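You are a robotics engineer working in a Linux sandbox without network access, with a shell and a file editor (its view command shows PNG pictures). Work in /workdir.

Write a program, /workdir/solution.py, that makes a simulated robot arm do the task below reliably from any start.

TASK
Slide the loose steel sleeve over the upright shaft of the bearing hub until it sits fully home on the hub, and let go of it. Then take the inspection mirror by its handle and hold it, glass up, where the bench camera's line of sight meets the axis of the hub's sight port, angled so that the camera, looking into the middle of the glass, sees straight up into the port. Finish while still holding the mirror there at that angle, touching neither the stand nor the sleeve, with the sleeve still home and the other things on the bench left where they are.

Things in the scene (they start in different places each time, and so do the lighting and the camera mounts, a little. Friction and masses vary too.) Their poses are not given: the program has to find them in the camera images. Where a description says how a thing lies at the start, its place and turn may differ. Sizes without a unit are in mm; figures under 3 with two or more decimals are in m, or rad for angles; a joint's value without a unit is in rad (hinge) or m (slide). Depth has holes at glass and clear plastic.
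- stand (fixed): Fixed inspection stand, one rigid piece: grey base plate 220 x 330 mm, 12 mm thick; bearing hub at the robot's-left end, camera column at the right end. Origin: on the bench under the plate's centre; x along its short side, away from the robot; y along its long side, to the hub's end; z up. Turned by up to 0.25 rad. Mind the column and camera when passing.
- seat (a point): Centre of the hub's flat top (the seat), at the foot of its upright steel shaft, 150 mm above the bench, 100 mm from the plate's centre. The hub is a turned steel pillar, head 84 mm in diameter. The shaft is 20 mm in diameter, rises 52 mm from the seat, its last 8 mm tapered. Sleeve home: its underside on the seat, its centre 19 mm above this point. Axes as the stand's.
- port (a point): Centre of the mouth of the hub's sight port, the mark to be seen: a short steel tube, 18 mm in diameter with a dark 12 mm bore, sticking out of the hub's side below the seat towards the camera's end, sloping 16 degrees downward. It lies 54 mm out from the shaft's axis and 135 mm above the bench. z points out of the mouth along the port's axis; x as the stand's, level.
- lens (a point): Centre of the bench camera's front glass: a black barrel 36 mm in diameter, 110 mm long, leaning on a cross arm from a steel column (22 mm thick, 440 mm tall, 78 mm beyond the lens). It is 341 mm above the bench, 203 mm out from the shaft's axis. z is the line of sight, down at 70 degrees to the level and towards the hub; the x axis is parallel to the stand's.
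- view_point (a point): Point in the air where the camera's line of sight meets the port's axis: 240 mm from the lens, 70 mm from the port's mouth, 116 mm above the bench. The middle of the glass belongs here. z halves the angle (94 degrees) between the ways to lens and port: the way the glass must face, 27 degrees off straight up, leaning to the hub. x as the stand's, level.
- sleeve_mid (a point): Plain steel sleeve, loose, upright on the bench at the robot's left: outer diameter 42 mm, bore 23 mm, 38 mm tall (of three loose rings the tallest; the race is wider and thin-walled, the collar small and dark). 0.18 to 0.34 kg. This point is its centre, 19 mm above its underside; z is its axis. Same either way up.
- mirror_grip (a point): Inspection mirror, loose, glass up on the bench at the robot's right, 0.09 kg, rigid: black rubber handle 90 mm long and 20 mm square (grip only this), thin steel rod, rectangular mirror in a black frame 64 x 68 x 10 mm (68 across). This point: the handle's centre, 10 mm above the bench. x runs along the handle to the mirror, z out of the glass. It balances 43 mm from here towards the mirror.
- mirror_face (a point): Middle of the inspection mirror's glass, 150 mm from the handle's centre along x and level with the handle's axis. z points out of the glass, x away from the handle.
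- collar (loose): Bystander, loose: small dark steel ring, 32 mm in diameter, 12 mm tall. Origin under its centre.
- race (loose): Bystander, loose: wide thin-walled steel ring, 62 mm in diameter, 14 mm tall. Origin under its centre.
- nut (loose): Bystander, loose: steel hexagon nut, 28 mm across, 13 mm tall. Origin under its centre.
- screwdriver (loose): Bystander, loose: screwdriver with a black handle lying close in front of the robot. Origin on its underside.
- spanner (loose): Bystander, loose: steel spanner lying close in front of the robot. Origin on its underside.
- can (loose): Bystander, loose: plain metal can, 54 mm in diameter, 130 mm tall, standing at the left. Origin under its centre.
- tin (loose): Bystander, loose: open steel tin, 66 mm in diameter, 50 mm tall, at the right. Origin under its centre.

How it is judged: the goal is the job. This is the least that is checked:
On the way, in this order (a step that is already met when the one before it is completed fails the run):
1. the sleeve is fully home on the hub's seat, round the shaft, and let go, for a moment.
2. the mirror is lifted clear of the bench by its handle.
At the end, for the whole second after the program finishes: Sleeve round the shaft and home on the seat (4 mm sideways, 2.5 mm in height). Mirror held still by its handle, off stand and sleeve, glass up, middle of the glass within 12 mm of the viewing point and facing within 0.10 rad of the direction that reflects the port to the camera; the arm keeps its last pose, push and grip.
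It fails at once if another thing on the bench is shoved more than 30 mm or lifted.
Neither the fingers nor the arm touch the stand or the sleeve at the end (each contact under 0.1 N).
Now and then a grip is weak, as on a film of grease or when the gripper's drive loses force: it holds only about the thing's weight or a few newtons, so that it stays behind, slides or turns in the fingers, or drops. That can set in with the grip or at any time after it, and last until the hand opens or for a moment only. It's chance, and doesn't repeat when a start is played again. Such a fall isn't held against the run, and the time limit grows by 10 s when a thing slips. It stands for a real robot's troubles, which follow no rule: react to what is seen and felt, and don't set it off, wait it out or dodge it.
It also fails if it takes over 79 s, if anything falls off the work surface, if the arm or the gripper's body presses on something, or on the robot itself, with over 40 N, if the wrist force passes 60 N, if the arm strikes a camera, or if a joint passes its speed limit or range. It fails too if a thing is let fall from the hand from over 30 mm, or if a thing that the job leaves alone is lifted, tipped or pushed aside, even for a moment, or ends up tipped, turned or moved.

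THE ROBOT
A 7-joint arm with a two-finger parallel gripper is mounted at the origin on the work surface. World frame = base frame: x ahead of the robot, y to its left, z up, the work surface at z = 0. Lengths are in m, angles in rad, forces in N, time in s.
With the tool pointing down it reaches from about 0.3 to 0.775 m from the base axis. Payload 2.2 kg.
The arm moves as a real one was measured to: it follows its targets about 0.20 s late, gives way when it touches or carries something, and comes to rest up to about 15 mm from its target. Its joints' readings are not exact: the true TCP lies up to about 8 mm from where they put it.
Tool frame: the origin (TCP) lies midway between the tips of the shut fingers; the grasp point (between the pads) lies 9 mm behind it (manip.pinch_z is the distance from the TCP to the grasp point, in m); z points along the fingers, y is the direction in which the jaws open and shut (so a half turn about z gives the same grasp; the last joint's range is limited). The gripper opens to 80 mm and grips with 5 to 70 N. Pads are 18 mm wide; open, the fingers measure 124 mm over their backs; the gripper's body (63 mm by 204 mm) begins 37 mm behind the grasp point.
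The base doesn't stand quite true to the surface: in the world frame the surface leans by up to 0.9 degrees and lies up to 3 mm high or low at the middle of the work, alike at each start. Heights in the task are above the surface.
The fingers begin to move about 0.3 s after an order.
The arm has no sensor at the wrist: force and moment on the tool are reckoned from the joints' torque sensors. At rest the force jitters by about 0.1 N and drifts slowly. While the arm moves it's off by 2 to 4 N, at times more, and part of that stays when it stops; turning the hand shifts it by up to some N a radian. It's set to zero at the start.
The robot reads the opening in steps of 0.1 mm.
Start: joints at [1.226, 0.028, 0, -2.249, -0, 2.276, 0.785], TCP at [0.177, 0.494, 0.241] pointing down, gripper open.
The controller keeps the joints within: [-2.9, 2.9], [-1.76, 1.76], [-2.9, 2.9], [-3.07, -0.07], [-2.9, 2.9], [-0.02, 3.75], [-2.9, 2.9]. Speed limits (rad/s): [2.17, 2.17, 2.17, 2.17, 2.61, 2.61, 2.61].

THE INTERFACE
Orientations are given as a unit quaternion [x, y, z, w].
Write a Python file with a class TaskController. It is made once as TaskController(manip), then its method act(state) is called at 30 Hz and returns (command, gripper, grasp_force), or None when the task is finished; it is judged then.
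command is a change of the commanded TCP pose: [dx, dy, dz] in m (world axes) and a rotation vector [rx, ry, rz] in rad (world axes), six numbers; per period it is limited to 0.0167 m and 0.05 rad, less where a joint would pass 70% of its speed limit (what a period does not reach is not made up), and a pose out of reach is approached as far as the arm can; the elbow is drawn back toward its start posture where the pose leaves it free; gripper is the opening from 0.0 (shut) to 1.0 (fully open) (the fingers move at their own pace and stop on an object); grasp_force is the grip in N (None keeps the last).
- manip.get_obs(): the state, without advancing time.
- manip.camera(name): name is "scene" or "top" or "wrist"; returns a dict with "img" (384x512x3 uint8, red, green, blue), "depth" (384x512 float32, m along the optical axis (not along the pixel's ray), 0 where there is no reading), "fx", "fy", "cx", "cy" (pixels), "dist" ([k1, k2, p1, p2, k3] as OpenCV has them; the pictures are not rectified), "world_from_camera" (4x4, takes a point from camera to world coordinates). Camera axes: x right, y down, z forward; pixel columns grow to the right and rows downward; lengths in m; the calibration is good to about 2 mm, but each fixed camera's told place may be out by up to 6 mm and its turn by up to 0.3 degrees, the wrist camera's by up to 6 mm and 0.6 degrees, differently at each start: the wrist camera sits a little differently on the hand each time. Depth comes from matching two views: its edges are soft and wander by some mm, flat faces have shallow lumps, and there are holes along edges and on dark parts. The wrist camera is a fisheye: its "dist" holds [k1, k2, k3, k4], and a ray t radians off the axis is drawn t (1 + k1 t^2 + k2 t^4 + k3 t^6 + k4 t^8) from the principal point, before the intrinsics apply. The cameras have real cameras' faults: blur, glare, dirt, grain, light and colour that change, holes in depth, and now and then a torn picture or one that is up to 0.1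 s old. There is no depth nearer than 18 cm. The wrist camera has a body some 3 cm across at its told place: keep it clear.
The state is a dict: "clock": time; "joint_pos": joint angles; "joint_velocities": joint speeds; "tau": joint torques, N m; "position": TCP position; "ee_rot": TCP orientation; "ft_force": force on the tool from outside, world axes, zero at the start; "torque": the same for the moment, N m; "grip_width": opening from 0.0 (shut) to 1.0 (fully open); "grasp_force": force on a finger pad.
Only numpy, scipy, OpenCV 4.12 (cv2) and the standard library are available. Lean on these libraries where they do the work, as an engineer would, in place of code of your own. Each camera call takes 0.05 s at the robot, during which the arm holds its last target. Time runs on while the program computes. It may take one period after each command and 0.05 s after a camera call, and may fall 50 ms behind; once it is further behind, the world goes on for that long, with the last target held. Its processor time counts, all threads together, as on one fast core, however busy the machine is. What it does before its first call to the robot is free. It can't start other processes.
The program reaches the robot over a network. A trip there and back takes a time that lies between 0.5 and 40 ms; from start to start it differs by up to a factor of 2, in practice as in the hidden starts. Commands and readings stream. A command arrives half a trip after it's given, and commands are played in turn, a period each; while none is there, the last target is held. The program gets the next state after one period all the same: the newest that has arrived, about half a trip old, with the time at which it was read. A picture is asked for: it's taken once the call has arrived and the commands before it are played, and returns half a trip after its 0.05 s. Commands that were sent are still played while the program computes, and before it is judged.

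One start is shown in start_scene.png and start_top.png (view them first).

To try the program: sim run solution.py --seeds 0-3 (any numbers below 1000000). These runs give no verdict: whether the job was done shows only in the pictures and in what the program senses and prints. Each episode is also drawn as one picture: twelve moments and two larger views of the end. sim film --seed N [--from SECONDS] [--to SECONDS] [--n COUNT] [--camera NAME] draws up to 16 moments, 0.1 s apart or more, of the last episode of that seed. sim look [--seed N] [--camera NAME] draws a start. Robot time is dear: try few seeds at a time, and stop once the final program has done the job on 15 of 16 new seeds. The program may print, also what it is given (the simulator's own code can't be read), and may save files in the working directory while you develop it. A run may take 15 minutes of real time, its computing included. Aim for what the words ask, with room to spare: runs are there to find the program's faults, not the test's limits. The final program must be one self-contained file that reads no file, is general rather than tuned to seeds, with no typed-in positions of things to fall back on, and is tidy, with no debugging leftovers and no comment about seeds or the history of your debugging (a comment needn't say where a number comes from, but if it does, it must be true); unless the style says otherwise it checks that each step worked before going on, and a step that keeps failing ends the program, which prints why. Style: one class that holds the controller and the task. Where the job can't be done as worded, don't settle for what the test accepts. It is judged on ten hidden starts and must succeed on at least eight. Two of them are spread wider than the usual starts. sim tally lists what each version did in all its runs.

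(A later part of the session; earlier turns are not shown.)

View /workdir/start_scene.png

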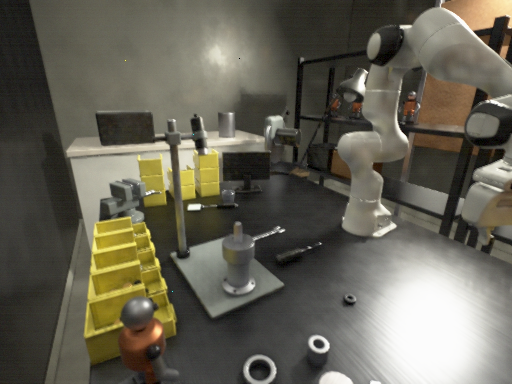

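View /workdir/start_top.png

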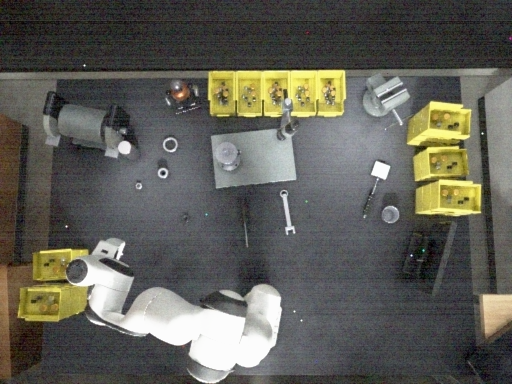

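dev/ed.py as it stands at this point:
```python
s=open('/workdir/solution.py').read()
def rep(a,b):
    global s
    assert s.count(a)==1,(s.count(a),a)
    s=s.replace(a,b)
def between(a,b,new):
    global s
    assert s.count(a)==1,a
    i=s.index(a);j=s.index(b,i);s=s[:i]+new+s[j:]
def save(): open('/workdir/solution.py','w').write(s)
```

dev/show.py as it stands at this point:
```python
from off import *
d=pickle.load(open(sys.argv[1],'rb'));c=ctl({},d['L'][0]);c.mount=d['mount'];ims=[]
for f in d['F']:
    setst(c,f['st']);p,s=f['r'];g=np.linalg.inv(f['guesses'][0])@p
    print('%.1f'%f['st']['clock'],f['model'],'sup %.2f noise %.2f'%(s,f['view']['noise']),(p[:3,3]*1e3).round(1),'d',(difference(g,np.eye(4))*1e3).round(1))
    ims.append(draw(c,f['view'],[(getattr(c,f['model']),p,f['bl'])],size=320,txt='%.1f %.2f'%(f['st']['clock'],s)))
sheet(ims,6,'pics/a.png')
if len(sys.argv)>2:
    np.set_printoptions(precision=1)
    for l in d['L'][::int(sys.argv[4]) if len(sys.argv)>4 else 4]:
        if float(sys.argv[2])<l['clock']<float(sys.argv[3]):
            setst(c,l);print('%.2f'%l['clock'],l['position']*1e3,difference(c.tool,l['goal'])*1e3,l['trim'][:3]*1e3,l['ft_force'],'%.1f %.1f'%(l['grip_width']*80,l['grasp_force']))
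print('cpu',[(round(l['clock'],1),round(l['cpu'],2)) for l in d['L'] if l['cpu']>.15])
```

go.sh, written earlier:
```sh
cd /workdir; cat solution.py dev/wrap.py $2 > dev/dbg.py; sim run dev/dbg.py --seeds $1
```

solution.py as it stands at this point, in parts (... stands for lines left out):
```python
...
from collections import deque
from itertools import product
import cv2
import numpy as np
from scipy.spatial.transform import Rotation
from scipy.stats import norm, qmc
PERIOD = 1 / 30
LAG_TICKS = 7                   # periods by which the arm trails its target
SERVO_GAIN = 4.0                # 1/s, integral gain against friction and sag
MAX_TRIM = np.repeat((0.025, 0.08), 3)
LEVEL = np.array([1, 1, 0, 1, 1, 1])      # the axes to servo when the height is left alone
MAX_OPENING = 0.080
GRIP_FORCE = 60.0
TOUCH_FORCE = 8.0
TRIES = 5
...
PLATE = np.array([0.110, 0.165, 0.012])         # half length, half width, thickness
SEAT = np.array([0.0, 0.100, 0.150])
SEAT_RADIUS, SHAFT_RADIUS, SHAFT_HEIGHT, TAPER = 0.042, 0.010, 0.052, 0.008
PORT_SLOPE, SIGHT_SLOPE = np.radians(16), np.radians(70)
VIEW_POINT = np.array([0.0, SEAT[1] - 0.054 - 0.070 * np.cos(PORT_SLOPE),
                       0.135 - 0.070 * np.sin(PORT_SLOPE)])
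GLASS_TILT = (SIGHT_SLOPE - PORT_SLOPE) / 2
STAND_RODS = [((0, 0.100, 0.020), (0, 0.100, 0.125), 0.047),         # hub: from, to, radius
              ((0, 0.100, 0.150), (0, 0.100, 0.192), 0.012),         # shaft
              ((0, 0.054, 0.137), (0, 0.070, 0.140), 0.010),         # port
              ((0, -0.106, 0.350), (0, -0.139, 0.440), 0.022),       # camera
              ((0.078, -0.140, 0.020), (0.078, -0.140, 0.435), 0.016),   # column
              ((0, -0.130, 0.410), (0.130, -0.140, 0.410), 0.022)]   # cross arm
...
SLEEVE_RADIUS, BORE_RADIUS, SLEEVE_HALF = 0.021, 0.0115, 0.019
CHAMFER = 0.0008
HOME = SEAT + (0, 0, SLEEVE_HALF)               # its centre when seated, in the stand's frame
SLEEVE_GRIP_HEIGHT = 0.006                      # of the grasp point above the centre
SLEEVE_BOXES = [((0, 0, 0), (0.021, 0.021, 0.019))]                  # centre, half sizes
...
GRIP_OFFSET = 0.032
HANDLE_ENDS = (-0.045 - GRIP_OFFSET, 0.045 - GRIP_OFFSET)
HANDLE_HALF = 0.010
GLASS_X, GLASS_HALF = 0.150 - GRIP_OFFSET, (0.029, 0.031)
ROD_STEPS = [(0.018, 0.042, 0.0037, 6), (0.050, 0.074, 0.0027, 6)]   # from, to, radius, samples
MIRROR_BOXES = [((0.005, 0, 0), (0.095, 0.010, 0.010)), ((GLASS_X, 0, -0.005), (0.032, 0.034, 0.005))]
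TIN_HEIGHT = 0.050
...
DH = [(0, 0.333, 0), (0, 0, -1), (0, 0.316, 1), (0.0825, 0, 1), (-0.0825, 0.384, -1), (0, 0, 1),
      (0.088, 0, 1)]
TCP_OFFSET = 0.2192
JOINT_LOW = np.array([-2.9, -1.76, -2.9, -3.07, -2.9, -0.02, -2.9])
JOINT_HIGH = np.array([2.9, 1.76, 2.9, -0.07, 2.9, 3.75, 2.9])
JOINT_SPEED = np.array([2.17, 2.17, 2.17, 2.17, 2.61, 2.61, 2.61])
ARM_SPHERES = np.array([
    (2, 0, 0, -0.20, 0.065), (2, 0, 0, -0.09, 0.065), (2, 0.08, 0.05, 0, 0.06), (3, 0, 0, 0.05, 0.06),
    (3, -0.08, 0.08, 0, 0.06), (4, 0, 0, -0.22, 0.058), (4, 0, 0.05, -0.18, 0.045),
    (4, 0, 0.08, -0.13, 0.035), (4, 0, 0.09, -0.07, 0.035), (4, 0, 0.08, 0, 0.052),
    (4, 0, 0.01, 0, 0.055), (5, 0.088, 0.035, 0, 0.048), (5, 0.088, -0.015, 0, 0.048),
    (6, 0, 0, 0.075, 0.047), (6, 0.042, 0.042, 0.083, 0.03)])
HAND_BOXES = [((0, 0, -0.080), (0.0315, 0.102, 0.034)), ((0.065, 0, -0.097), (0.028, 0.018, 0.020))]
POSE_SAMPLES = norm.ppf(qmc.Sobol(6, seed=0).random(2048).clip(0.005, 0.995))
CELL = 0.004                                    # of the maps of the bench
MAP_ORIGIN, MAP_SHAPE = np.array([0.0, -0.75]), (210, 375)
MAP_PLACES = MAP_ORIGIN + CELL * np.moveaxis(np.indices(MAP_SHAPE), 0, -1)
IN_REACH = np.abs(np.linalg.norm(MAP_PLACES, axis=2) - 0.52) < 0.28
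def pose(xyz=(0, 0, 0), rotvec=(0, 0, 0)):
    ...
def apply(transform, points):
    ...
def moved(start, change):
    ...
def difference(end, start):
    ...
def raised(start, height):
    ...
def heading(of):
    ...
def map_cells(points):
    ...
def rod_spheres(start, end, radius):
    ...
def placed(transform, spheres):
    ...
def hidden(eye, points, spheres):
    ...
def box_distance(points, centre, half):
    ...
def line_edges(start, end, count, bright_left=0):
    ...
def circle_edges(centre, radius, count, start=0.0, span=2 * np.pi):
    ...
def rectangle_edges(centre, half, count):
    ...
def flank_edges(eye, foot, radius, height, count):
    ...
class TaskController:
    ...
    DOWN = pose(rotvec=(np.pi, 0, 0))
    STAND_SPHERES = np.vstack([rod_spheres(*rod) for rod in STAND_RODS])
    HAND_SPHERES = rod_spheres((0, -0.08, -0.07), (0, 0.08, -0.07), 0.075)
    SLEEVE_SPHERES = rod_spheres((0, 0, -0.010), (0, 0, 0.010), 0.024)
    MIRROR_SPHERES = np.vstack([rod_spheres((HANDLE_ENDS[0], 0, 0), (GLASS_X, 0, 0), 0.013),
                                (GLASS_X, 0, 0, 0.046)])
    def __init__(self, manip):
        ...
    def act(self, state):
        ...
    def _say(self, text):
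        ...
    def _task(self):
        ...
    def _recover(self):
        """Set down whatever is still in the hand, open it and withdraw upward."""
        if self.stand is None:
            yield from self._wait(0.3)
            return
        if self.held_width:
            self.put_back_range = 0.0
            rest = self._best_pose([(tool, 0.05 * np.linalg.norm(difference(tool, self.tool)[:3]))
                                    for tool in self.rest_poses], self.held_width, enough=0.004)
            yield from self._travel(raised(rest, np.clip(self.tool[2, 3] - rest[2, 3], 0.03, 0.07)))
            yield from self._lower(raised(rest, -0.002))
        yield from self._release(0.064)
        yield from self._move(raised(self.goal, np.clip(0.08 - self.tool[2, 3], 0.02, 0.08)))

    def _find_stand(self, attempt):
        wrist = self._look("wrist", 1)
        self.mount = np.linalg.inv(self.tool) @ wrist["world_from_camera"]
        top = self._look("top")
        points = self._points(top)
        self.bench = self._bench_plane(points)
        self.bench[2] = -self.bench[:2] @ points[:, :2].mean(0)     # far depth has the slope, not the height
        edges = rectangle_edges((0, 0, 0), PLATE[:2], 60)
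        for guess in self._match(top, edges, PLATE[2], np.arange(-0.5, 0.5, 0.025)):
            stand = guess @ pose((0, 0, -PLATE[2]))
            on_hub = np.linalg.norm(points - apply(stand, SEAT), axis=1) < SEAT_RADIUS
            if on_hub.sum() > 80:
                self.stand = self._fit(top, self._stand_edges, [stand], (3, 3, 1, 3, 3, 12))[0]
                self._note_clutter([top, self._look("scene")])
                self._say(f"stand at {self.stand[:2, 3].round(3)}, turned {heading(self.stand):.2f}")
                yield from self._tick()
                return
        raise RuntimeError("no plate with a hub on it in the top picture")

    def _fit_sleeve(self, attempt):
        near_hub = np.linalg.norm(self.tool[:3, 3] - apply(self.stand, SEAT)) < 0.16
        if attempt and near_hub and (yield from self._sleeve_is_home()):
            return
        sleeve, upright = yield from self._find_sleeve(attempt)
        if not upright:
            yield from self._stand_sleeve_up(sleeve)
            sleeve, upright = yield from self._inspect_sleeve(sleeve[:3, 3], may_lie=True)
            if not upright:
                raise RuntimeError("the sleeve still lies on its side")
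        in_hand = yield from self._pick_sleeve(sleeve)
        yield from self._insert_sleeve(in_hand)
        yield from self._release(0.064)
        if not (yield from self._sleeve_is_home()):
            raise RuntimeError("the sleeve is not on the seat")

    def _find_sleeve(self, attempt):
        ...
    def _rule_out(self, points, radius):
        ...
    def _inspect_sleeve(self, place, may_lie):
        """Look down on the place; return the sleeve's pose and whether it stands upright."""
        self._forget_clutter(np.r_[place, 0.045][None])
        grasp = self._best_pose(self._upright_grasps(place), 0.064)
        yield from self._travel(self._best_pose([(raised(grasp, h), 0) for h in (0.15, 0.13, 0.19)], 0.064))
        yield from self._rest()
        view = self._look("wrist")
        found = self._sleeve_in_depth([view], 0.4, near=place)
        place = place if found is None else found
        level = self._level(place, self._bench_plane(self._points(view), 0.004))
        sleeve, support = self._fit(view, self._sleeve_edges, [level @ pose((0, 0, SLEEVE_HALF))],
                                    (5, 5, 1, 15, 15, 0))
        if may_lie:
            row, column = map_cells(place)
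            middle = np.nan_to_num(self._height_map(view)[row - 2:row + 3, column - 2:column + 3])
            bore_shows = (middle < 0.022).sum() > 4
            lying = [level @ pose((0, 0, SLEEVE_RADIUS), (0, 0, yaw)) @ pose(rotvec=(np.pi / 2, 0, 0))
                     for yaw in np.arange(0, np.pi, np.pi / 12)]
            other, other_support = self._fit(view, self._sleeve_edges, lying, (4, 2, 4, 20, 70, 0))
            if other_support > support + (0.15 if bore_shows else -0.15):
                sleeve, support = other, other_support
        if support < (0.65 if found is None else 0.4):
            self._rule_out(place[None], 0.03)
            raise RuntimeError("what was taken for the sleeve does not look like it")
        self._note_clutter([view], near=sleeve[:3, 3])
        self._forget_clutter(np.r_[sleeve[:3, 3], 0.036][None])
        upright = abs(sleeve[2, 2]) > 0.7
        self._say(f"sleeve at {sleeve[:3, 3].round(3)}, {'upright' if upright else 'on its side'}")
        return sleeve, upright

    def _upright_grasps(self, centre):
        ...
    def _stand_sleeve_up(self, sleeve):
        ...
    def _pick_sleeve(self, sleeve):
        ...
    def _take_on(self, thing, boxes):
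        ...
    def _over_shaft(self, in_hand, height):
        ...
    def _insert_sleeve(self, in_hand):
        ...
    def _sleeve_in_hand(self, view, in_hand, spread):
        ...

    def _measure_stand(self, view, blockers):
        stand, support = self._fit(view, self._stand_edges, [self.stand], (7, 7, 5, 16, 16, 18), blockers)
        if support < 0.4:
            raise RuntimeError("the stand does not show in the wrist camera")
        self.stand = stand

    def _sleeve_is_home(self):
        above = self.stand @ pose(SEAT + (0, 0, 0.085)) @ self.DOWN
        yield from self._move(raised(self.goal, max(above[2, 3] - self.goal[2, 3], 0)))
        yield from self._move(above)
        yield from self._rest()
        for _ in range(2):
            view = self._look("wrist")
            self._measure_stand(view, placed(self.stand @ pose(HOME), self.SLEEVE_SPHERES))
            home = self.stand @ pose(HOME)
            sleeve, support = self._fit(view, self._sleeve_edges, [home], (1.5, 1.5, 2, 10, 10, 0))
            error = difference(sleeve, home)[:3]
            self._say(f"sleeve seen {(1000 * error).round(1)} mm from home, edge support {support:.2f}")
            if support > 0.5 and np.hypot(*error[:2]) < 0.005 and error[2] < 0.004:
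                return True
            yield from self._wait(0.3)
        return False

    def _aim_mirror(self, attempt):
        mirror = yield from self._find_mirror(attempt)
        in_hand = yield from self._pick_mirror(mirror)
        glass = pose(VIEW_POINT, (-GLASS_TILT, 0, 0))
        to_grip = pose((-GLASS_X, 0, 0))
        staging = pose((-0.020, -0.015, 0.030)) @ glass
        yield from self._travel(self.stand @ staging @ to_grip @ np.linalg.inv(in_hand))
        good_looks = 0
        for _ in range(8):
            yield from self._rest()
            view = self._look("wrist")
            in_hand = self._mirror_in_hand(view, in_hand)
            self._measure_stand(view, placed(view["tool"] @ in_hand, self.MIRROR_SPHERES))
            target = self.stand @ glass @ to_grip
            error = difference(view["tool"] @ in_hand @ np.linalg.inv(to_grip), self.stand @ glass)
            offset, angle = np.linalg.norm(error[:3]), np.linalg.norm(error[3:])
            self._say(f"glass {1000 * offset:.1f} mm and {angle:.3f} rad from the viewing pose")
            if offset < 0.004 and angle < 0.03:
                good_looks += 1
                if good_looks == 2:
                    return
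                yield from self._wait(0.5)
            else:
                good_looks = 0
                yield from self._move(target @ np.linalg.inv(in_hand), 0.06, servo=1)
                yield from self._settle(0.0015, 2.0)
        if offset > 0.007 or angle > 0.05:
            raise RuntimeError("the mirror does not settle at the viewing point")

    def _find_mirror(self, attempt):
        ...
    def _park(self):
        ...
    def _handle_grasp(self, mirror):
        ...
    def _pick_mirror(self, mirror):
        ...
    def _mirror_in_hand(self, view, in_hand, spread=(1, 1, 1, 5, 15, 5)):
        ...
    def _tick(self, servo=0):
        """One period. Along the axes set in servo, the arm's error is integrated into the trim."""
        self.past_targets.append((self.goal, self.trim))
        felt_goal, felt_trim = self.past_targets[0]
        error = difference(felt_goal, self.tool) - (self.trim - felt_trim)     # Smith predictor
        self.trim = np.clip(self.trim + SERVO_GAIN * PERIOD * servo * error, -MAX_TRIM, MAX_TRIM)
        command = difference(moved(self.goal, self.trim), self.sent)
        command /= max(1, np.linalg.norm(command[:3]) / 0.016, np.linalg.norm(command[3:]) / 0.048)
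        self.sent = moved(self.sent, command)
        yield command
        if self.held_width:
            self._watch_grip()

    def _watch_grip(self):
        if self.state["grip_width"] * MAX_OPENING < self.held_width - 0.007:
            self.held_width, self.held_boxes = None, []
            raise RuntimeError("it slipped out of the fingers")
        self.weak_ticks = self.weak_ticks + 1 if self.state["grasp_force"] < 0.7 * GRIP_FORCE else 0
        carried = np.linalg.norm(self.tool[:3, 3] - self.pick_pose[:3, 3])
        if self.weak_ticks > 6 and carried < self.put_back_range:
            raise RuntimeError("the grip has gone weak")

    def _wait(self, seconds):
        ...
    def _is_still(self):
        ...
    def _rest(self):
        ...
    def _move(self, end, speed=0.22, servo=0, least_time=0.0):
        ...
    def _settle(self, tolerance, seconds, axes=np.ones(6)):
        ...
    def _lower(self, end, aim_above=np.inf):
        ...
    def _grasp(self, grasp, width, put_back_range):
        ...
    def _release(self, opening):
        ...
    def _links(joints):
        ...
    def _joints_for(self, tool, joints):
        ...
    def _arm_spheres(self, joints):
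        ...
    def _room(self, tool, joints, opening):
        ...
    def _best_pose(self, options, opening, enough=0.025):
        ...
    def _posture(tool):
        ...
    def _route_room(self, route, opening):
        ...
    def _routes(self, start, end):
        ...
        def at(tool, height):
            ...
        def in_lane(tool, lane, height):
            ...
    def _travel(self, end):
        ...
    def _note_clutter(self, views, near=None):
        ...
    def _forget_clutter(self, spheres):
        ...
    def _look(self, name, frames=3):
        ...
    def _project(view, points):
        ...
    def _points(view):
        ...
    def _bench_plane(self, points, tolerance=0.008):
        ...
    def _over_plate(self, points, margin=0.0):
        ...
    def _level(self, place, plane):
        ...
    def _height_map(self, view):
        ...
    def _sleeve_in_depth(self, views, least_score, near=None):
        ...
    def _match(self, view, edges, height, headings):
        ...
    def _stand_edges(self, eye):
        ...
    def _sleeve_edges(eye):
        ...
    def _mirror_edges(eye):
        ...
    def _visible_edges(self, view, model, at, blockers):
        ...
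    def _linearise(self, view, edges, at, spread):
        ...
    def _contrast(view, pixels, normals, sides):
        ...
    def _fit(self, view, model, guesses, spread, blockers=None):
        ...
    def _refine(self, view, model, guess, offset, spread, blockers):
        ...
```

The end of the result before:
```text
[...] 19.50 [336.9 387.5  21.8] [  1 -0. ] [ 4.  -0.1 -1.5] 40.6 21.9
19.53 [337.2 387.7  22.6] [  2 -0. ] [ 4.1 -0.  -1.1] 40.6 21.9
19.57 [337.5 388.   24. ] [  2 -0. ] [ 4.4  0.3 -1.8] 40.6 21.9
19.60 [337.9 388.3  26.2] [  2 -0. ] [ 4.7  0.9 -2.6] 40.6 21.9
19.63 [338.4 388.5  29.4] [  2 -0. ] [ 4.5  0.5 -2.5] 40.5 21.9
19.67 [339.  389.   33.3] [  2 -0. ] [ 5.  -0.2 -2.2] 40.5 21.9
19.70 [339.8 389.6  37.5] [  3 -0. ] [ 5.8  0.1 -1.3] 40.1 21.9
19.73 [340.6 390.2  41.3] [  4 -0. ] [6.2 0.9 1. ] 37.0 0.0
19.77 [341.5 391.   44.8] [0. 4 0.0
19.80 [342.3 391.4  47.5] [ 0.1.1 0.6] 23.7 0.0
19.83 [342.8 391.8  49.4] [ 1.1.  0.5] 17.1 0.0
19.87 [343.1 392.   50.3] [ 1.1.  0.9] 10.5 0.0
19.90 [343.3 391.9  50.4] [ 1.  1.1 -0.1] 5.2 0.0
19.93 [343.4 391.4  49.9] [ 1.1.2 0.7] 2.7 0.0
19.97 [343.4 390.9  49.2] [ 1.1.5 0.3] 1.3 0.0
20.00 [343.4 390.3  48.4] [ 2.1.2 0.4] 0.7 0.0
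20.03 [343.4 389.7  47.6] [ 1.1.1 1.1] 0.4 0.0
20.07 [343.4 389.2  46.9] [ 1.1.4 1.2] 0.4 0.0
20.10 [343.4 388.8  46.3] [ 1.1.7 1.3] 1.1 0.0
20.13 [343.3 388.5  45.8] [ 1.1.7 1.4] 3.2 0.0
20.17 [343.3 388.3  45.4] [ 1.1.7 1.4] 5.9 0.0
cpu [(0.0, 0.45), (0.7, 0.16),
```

```bash
cd /workdir/dev; python3 - <<'E'
from ed import *
between("    def _sleeve_is_home(","    def _aim_mirror",'''    def _sleeve_is_home(self):
        """Rise until the wrist camera has depth on the hub, and measure the height round the shaft."""
        above = self.stand @ pose(SEAT + (0, 0, 0.155)) @ self.DOWN
        yield from self._move(raised(self.goal, max(above[2, 3] - self.goal[2, 3], 0)))
        yield from self._travel(above)
        yield from self._rest()
        view = self._look("wrist")
        self._measure_stand(view, placed(self.stand @ pose(HOME), self.SLEEVE_SPHERES))
        points = apply(np.linalg.inv(self.stand), self._points(view)) - SEAT
        radius = np.hypot(points[:, 0], points[:, 1])
        ring = points[(np.abs(radius - 0.0165) < 0.003) & (points[:, 2] > -0.02), 2]
        seat = points[(np.abs(radius - 0.033) < 0.005) & (np.abs(points[:, 2]) < 0.015), 2]
        if min(len(ring), len(seat)) > 10:
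            height = np.median(ring) - np.median(seat)
            self._say(f"the ring round the shaft stands {1000 * height:.1f} mm above the seat")
            return 0.028 < height < 2 * SLEEVE_HALF + 0.003
        support = self._fit(view, self._sleeve_edges, [self.stand @ pose(HOME)], (1, 1, 1, 10, 10, 0))[1]
        self._say(f"no depth on the hub; {support:.0%} of a seated sleeve's edges show")
        return support > 0.58

''')
between("        if self.held_width:\n            self.put_back_range = 0.0","        yield from self._release(0.064)\n        yield from self._move(raised(self.goal, np.clip(0.08",'''        if self.held_width:
            try:
                yield from self._set_down()
            except RuntimeError as fault:
                if self.held_width:
                    raise
                self._say(f"while setting it down, {fault}")
''')
rep("    def _find_stand(",'''    def _set_down(self):
        self.put_back_range = 0.0
        rest = self._best_pose([(tool, 0.05 * np.linalg.norm(difference(tool, self.tool)[:3]))
                                for tool in self.rest_poses], self.held_width, enough=0.004)
        away = difference(self.tool, rest)
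        if np.hypot(*away[:2]) > 0.02:
            yield from self._travel(raised(rest, np.clip(away[2], 0.03, 0.07)))
        else:
            yield from self._move(raised(rest, np.clip(away[2], 0.0, 0.03)))
        yield from self._lower(raised(rest, -0.002))

    def _find_stand(''')
rep("TRIES = 5","TRIES = 6")
rep("self.weak_ticks > 6 and","self.weak_ticks > 4 and")
rep('''near_hub = np.linalg.norm(self.tool[:3, 3] - apply(self.stand, SEAT)) < 0.16''','''near_hub = np.linalg.norm((self.tool[:3, 3] - apply(self.stand, SEAT))[:2]) < 0.04''')
rep('''            if other_support > support + (0.15 if bore_shows else -0.15):''','''            if other_support > support + (0.3 if bore_shows else -0.3):''')
save()
E
cd ..; cat > dev/inj_l.py <<'E'

_Log = TaskController
class TaskController(_Log):
    done=False
    def _insert_sleeve(s,in_hand):
        if s.done: return (yield from super()._insert_sleeve(in_hand))
        s.done=True
        g=s.goal; c=(g@in_hand)[:3,3]
        t=pose(c)@pose(rotvec=-1.0*g[:3,1])@pose(-c)@g
        if (t[:3,2]@g[:3,0])<0: t=pose(c)@pose(rotvec=1.0*g[:3,1])@pose(-c)@g
        yield from s._move(raised(g,.04)); yield from s._move(raised(t,.04)); yield from s._lower(raised(t,.005))
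        yield from s._release(.08); yield from s._move(raised(s.goal,.1)); yield from s._move(raised(g,.1))
        raise RuntimeError('laid it on its side')
E
bash dev/go.sh 24-25 dev/inj_l.py;  bash dev/go.sh 26 dev/inj_c.py;  bash dev/go.sh 27-28 dev/inj_d.py
```

```text
seed 24: ran (62.07 s, 1.38 s of it while the program computed)
  peaks (forces smoothed over 0.04 s; joint_speed as a share of its limit): {'wrist_N': 5.33, 'joint_speed': 0.66}
  printed:
      0.0 s  stand at [ 0.535 -0.062], turned 0.00
      3.3 s  sleeve at [0.45  0.298 0.017], upright
     12.2 s  failed to fit the sleeve: laid it on its side
     14.8 s  sleeve at [0.495 0.374 0.017], upright
     19.0 s  failed to fit the sleeve: it slipped out of the fingers
     22.9 s  sleeve at [0.454 0.379 0.017], upright
     27.0 s  failed to fit the sleeve: it slipped out of the fingers
     31.1 s  sleeve at [0.39  0.361 0.016], upright
     43.7 s  sleeve lowered to [-3.   0.1 -2.3] mm from home
     45.8 s  the ring round the shaft stands 38.2 mm above the seat
     45.8 s  mirror at [ 0.404 -0.267], turned -0.45
     57.3 s  glass 29.8 mm and 0.032 rad from the viewing pose
     59.5 s  glass 0.9 mm and 0.009 rad from the viewing pose
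     60.4 s  glass 1.2 mm and 0.013 rad from the viewing pose
     60.4 s  done
    /workdir/data/run_226551_94.pkl
seed 25: stopped at 79.00 s: out of time (79.0 s, 1.3 s of it while the program computed)
  peaks (forces smoothed over 0.04 s; joint_speed as a share of its limit): {'wrist_N': 19.73, 'joint_speed': 0.7}
  printed:
      0.0 s  stand at [ 0.483 -0.081], turned -0.06
      2.9 s  sleeve at [0.348 0.317 0.02 ], upright
     11.7 s  failed to fit the sleeve: laid it on its side
     14.3 s  sleeve at [0.376 0.311 0.02 ], upright
     26.1 s  sleeve lowered to [-1.5 -0.1  2. ] mm from home
     28.6 s  the ring round the shaft stands 38.3 mm above the seat
     28.6 s  mirror at [ 0.39  -0.325], turned -0.09
     41.3 s  glass 33.4 mm and 0.173 rad from the viewing pose
     44.3 s  glass 8.1 mm and 0.080 rad from the viewing pose
     46.9 s  glass 10.3 mm and 0.084 rad from the viewing pose
     49.4 s  glass 10.4 mm and 0.084 rad from the viewing pose
     51.9 s  glass 10.4 mm and 0.083 rad from the viewing pose
     54.4 s  glass 9.3 mm and 0.082 rad from the viewing pose
     56.9 s  glass 9.5 mm and 0.081 rad from the viewing pose
     59.4 s  glass 9.4 mm and 0.080 rad from the viewing pose
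     61.6 s  failed to aim the mirror: the mirror does not settle at the viewing point
     73.4 s  glass 27.7 mm and 0.162 rad from the viewing pose
     76.5 s  glass 6.1 mm and 0.061 rad from the viewing pose
seed 24 drawn, picture: /workdir/pics/film_43_24.png
seed 25 drawn, picture: /workdir/pics/film_43_25.png
2 run
seed 26: ran (47.83 s, 2.15 s of it while the program computed)
  peaks (forces smoothed over 0.04 s; joint_speed as a share of its limit): {'wrist_N': 7.68, 'joint_speed': 0.61}
  printed:
      0.0 s  stand at [ 0.546 -0.026], turned 0.11
      5.1 s  sleeve at [0.581 0.38  0.026], upright
     15.4 s  sleeve lowered to [-0.2  0.1  0.6] mm from home
     17.5 s  the ring round the shaft stands 37.7 mm above the seat
     17.5 s  mirror at [ 0.496 -0.279], turned -0.52
    inject 28.0167 [ 0.432 -0.266  0.101]
     29.0 s  failed to aim the mirror: it slipped out of the fingers
     33.2 s  mirror at [ 0.411 -0.123], turned 0.36
     42.8 s  glass 34.6 mm and 0.026 rad from the viewing pose
     45.2 s  glass 1.5 mm and 0.012 rad from the viewing pose
     46.2 s  glass 1.4 mm and 0.017 rad from the viewing pose
     46.2 s  done
    /workdir/data/run_226630_53.pkl
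seed 26 drawn, picture: /workdir/pics/film_44_26.png
1 run
seed 27: ran (46.73 s, 1.15 s of it while the program computed)
  peaks (forces smoothed over 0.04 s; joint_speed as a share of its limit): {'wrist_N': 9.86, 'joint_speed': 0.46}
  printed:
      0.0 s  stand at [0.633 0.03 ], turned -0.09
      3.5 s  sleeve at [0.454 0.242 0.019], upright
     13.4 s  sleeve lowered to [-0.4  1.   0.2] mm from home
     15.5 s  the ring round the shaft stands 37.9 mm above the seat
     15.5 s  mirror at [ 0.488 -0.198], turned -0.76
    inject 26.5667 [ 0.496 -0.002  0.128]
     27.2 s  failed to aim the mirror: the mirror has moved in the fingers
     27.5 s  while setting it down, it slipped out of the fingers
     33.3 s  failed to aim the mirror: the grip has gone weak
     41.9 s  glass 31.0 mm and 0.013 rad from the viewing pose
     44.1 s  glass 0.2 mm and 0.013 rad from the viewing pose
     45.1 s  glass 0.6 mm and 0.019 rad from the viewing pose
     45.1 s  done
    /workdir/data/run_226701_32.pkl
seed 28: ran (43.96 s, 1.1 s of it while the program computed)
  peaks (forces smoothed over 0.04 s; joint_speed as a share of its limit): {'wrist_N': 6.28, 'joint_speed': 0.45}
  printed:
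      0.0 s  stand at [0.635 0.053], turned -0.23
      3.4 s  sleeve at [0.522 0.391 0.02 ], upright
     15.2 s  sleeve lowered to [-1.6 -0.5  0.9] mm from home
     17.3 s  the ring round the shaft stands 37.8 mm above the seat
     17.3 s  mirror at [ 0.537 -0.208], turned -0.18
    inject 29.0083 [0.503 0.04  0.134]
     29.6 s  failed to aim the mirror: the mirror has moved in the fingers
     30.0 s  while setting it down, it slipped out of the fingers
     38.3 s  glass 32.7 mm and 0.017 rad from the viewing pose
     41.4 s  glass 1.5 mm and 0.009 rad from the viewing pose
     42.3 s  glass 1.9 mm and 0.011 rad from the viewing pose
     42.3 s  done
    /workdir/data/run_226693_33.pkl
seed 27 drawn, picture: /workdir/pics/film_46_27.png
seed 28 drawn, picture: /workdir/pics/film_46_28.png
2 run
```

```bash
cd /workdir; python3 dev/show.py data/run_226551_94.pkl 17.6 19.2 3; sim film --seed 24 --from 9 --to 19.5 --n 16 --camera wrist; ls data
```

View /workdir/pics/a.png

View /workdir/pics/film_43_25.png

```text
0.0 _stand_edges sup 0.95 noise 0.42 [535.2 -62.3  -0.2] d [-0.9 -0.4 -0.3  0.5  0.3  0.4]
3.3 _sleeve_edges sup 0.51 noise 0.66 [449.9 298.4  17.4] d [ 2.5  0.8  0.1 -1.   1.  -0. ]
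4.7 _sleeve_edges sup 0.38 noise 0.66 [451.9 299.4  16.8] d [ 1.9  1.  -0.7  1.6 -0.4 -0. ]
14.8 _sleeve_edges sup 0.42 noise 0.78 [495.4 373.7  17.3] d [ 3.9  4.1 -0.3  2.9 -0.9 -0. ]
14.8 _sleeve_edges sup 0.60 noise 0.78 [494.5 372.3  19. ] d [   3.1   -0.6   -2.7    1.3 2058.2   -2.3]
16.3 _sleeve_edges sup 0.29 noise 0.80 [501.7 373.6  16.9] d [ 6.4 -0.1 -0.5 -0.4 -1.7 -0. ]
22.9 _sleeve_edges sup 0.42 noise 0.76 [453.8 378.6  16.9] d [ 6.3  1.  -0.3  0.9 -3.6  0. ]
22.9 _sleeve_edges sup 0.47 noise 0.76 [448.  372.8  19.2] d [   0.5    0.2    4.7    9.3 1025.9   -5.4]
24.4 _sleeve_edges sup 0.37 noise 0.72 [459.1 378.7  16.5] d [ 5.4  0.1 -0.6 -0.9  1.5 -0. ]
31.1 _sleeve_edges sup 0.41 noise 0.71 [389.5 361.5  16.4] d [ 6.   4.  -0.3  5.2 -0.8 -0. ]
31.1 _sleeve_edges sup 0.51 noise 0.71 [388.6 359.4  18. ] d [   5.1   -0.6   -1.9    2.9 2070.6   -5.1]
32.5 _sleeve_edges sup 0.33 noise 0.66 [394.9 361.   16.2] d [ 5.3 -0.4 -0.4  1.1  1.5 -0. ]
38.5 _sleeve_edges sup 0.76 noise 0.70 [529.8  55.5 263.6] d [-6.1  3.2  2.5  6.9 31.9 -0. ]
38.5 _stand_edges sup 0.84 noise 0.70 [559.3 -67.7   0.2] d [ 24.2  -5.4   0.4  -1.8 -23.1  25.1]
43.7 _sleeve_edges sup 0.76 noise 0.52 [549.4  31.4 167.3] d [-1.1 -0.2 -1.7  3.2 -8.3 -0. ]
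45.8 _stand_edges sup 0.89 noise 0.83 [559.9 -69.    0.4] d [ 0.6 -1.3  0.2 -1.9 -1.9 -1.6]
45.8 _mirror_edges sup 0.90 noise 0.51 [ 403.9 -266.6    8.4] d [ 0.2 -0.6 -0.   0.2  0.3 -4.8]
51.0 _mirror_edges sup 0.91 noise 0.80 [ 421.2 -275.8    9. ] d [ 19.6  -0.8   0.6   1.6 -26.1  11.6]
55.0 _mirror_edges sup 0.89 noise 0.65 [ 430.6 -263.6   45.6] d [-0.3  3.8 -3.  -7.8 -0.   7. ]
57.3 _mirror_edges sup 0.75 noise 0.69 [427.9 -93.5 143.7] d [ 0.6 -0.3 -1.  -0.5  3.   2.3]
57.3 _stand_edges sup 1.00 noise 0.69 [551.2 -61.2  -1.3] d [-8.5  7.9 -1.5  3.5  5.5  8.8]
59.5 _mirror_edges sup 0.75 noise 0.61 [431.3 -87.5 111.7] d [-0.2 -0.2 -0.3 -1.2 -5.3  1.5]
59.5 _stand_edges sup 0.98 noise 0.61 [551.  -60.6  -1. ] d [-0.2  0.7  0.3 -2.1  4.5 -0.2]
60.4 _mirror_edges sup 0.76 noise 0.62 [431.6 -87.9 111.7] d [-0.  -0.1 -0.2 -0.9 -1.9  1.2]
60.4 _stand_edges sup 1.00 noise 0.62 [551.1 -60.5  -1.2] d [ 0.1  0.  -0.2 -0.8  0.9  0. ]
17.65 [495.  377.7  28.5] [-0.4  4.  14.1 -1.9  1.3 -0.6] [ -6.1 -25.   -8.1] [-1.   1.7 -0.3] 68.0 0.0
17.75 [495.2 377.5  27.2] [-0.1  3.9 12.8 -0.8  0.5 -0.4] [ -6.1 -25.  -10.2] [-0.9  2.1 -0.2] 68.0 0.0
17.85 [495.  377.2  24.6] [-0.4  3.5 10.1 -0.5  0.4  0.1] [ -6.  -25.  -10.2] [-0.4  2.2  0.1] 68.0 0.0
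17.95 [494.6 376.8  21.7] [-0.8  3.1  7.2 -0.7  0.7  0.9] [ -5.8 -25.  -10.2] [-0.2  1.4 -0.3] 68.0 0.0
18.05 [494.3 376.5  19.9] [-1.1  2.9  5.5 -1.   1.   1.8] [ -5.6 -25.  -10.2] [-0.4  2.2  0.1] 68.0 0.0
18.15 [494.3 376.5  19.5] [-1.1  2.8  5.  -0.8  0.8  2.5] [ -5.5 -25.  -10.2] [-0.3  2.3 -0. ] 68.0 0.0
18.25 [494.5 376.4  19.5] [-0.9  2.8  5.  -0.3  0.5  2.9] [ -5.5 -25.  -10.2] [-0.4  2.4  0.1] 68.0 0.0
18.35 [494.6 376.4  19.5] [-0.7  2.7  5.  -0.1  0.4  3.5] [ -5.5 -25.  -10.2] [-0.3  2.5 -0.1] 68.0 0.0
18.45 [494.7 376.3  19.5] [-0.7  2.6  5.   0.1  0.4  4.1] [ -5.5 -25.  -10.2] [-0.2  2.4 -0.1] 67.3 0.0
18.55 [494.7 376.3  19.5] [-0.7  2.6  5.   0.2  0.4  4.8] [ -5.5 -25.  -10.2] [-0.1  2.6 -0.1] 59.6 0.0
18.65 [494.8 376.2  19.5] [-0.6  2.5  5.   0.1  0.4  5.5] [ -5.5 -25.  -10.2] [ 0.4  2.8 -0.1] 49.9 0.0
18.75 [495.  375.9  19.5] [-0.3  2.2  5.  -0.   0.1  5.8] [ -5.5 -25.  -10.2] [ 0.4  2.2 -0.2] 40.2 52.7
18.85 [495.  375.9  19.4] [-0.3  2.2  4.4  0.1  0.3  6.3] [ -4.9 -22.5  -9.1] [0.2 2.  0.7] 39.9 59.5
18.95 [495.3 376.   19.5] [-0.   2.4 -4.3  0.7 -0.9  7.2] [ -3.6 -16.4  -6.7] [-1.8  6.2 -0.7] 38.5 3.7
19.05 [495.5 377.1  20.3] [0.1 1.  0.7 0.1 0.6 1.3] [0. 0. 0.] [ 0.1  1.9 -0.8] 18.6 0.0
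19.15 [495.1 381.4  24.7] [-0.3  5.3  5.1 -9.7 18.7  4.4] [0. 0. 0.] [ 0.5  1.1 -0.4] 3.1 0.0
cpu [(0.0, 0.42), (45.8, 0.92)]
picture: /workdir/pics/part_1_24.png
explore.pkl
old
run_226157_86.pkl
run_226158_82.pkl
run_226158_83.pkl
run_226159_84.pkl
run_226215_20.pkl
run_226215_23.pkl
run_226218_14.pkl
run_226218_17.pkl
run_226307_25.pkl
run_226333_24.pkl
run_226352_22.pkl
run_226413_69.pkl
run_226551_94.pkl
run_226630_53.pkl
run_226693_33.pkl
run_226701_32.pkl
snap0.pkl
snap1.pkl
snap10.pkl
snap11.pkl
snap12.pkl
snap13.pkl
snap14.pkl
snap15.pkl
snap16.pkl
snap17.pkl
snap18.pkl
snap19.pkl
snap2.pkl
snap3.pkl
snap4.pkl
snap5.pkl
snap6.pkl
snap7.pkl
snap8.pkl
snap9.pkl
```

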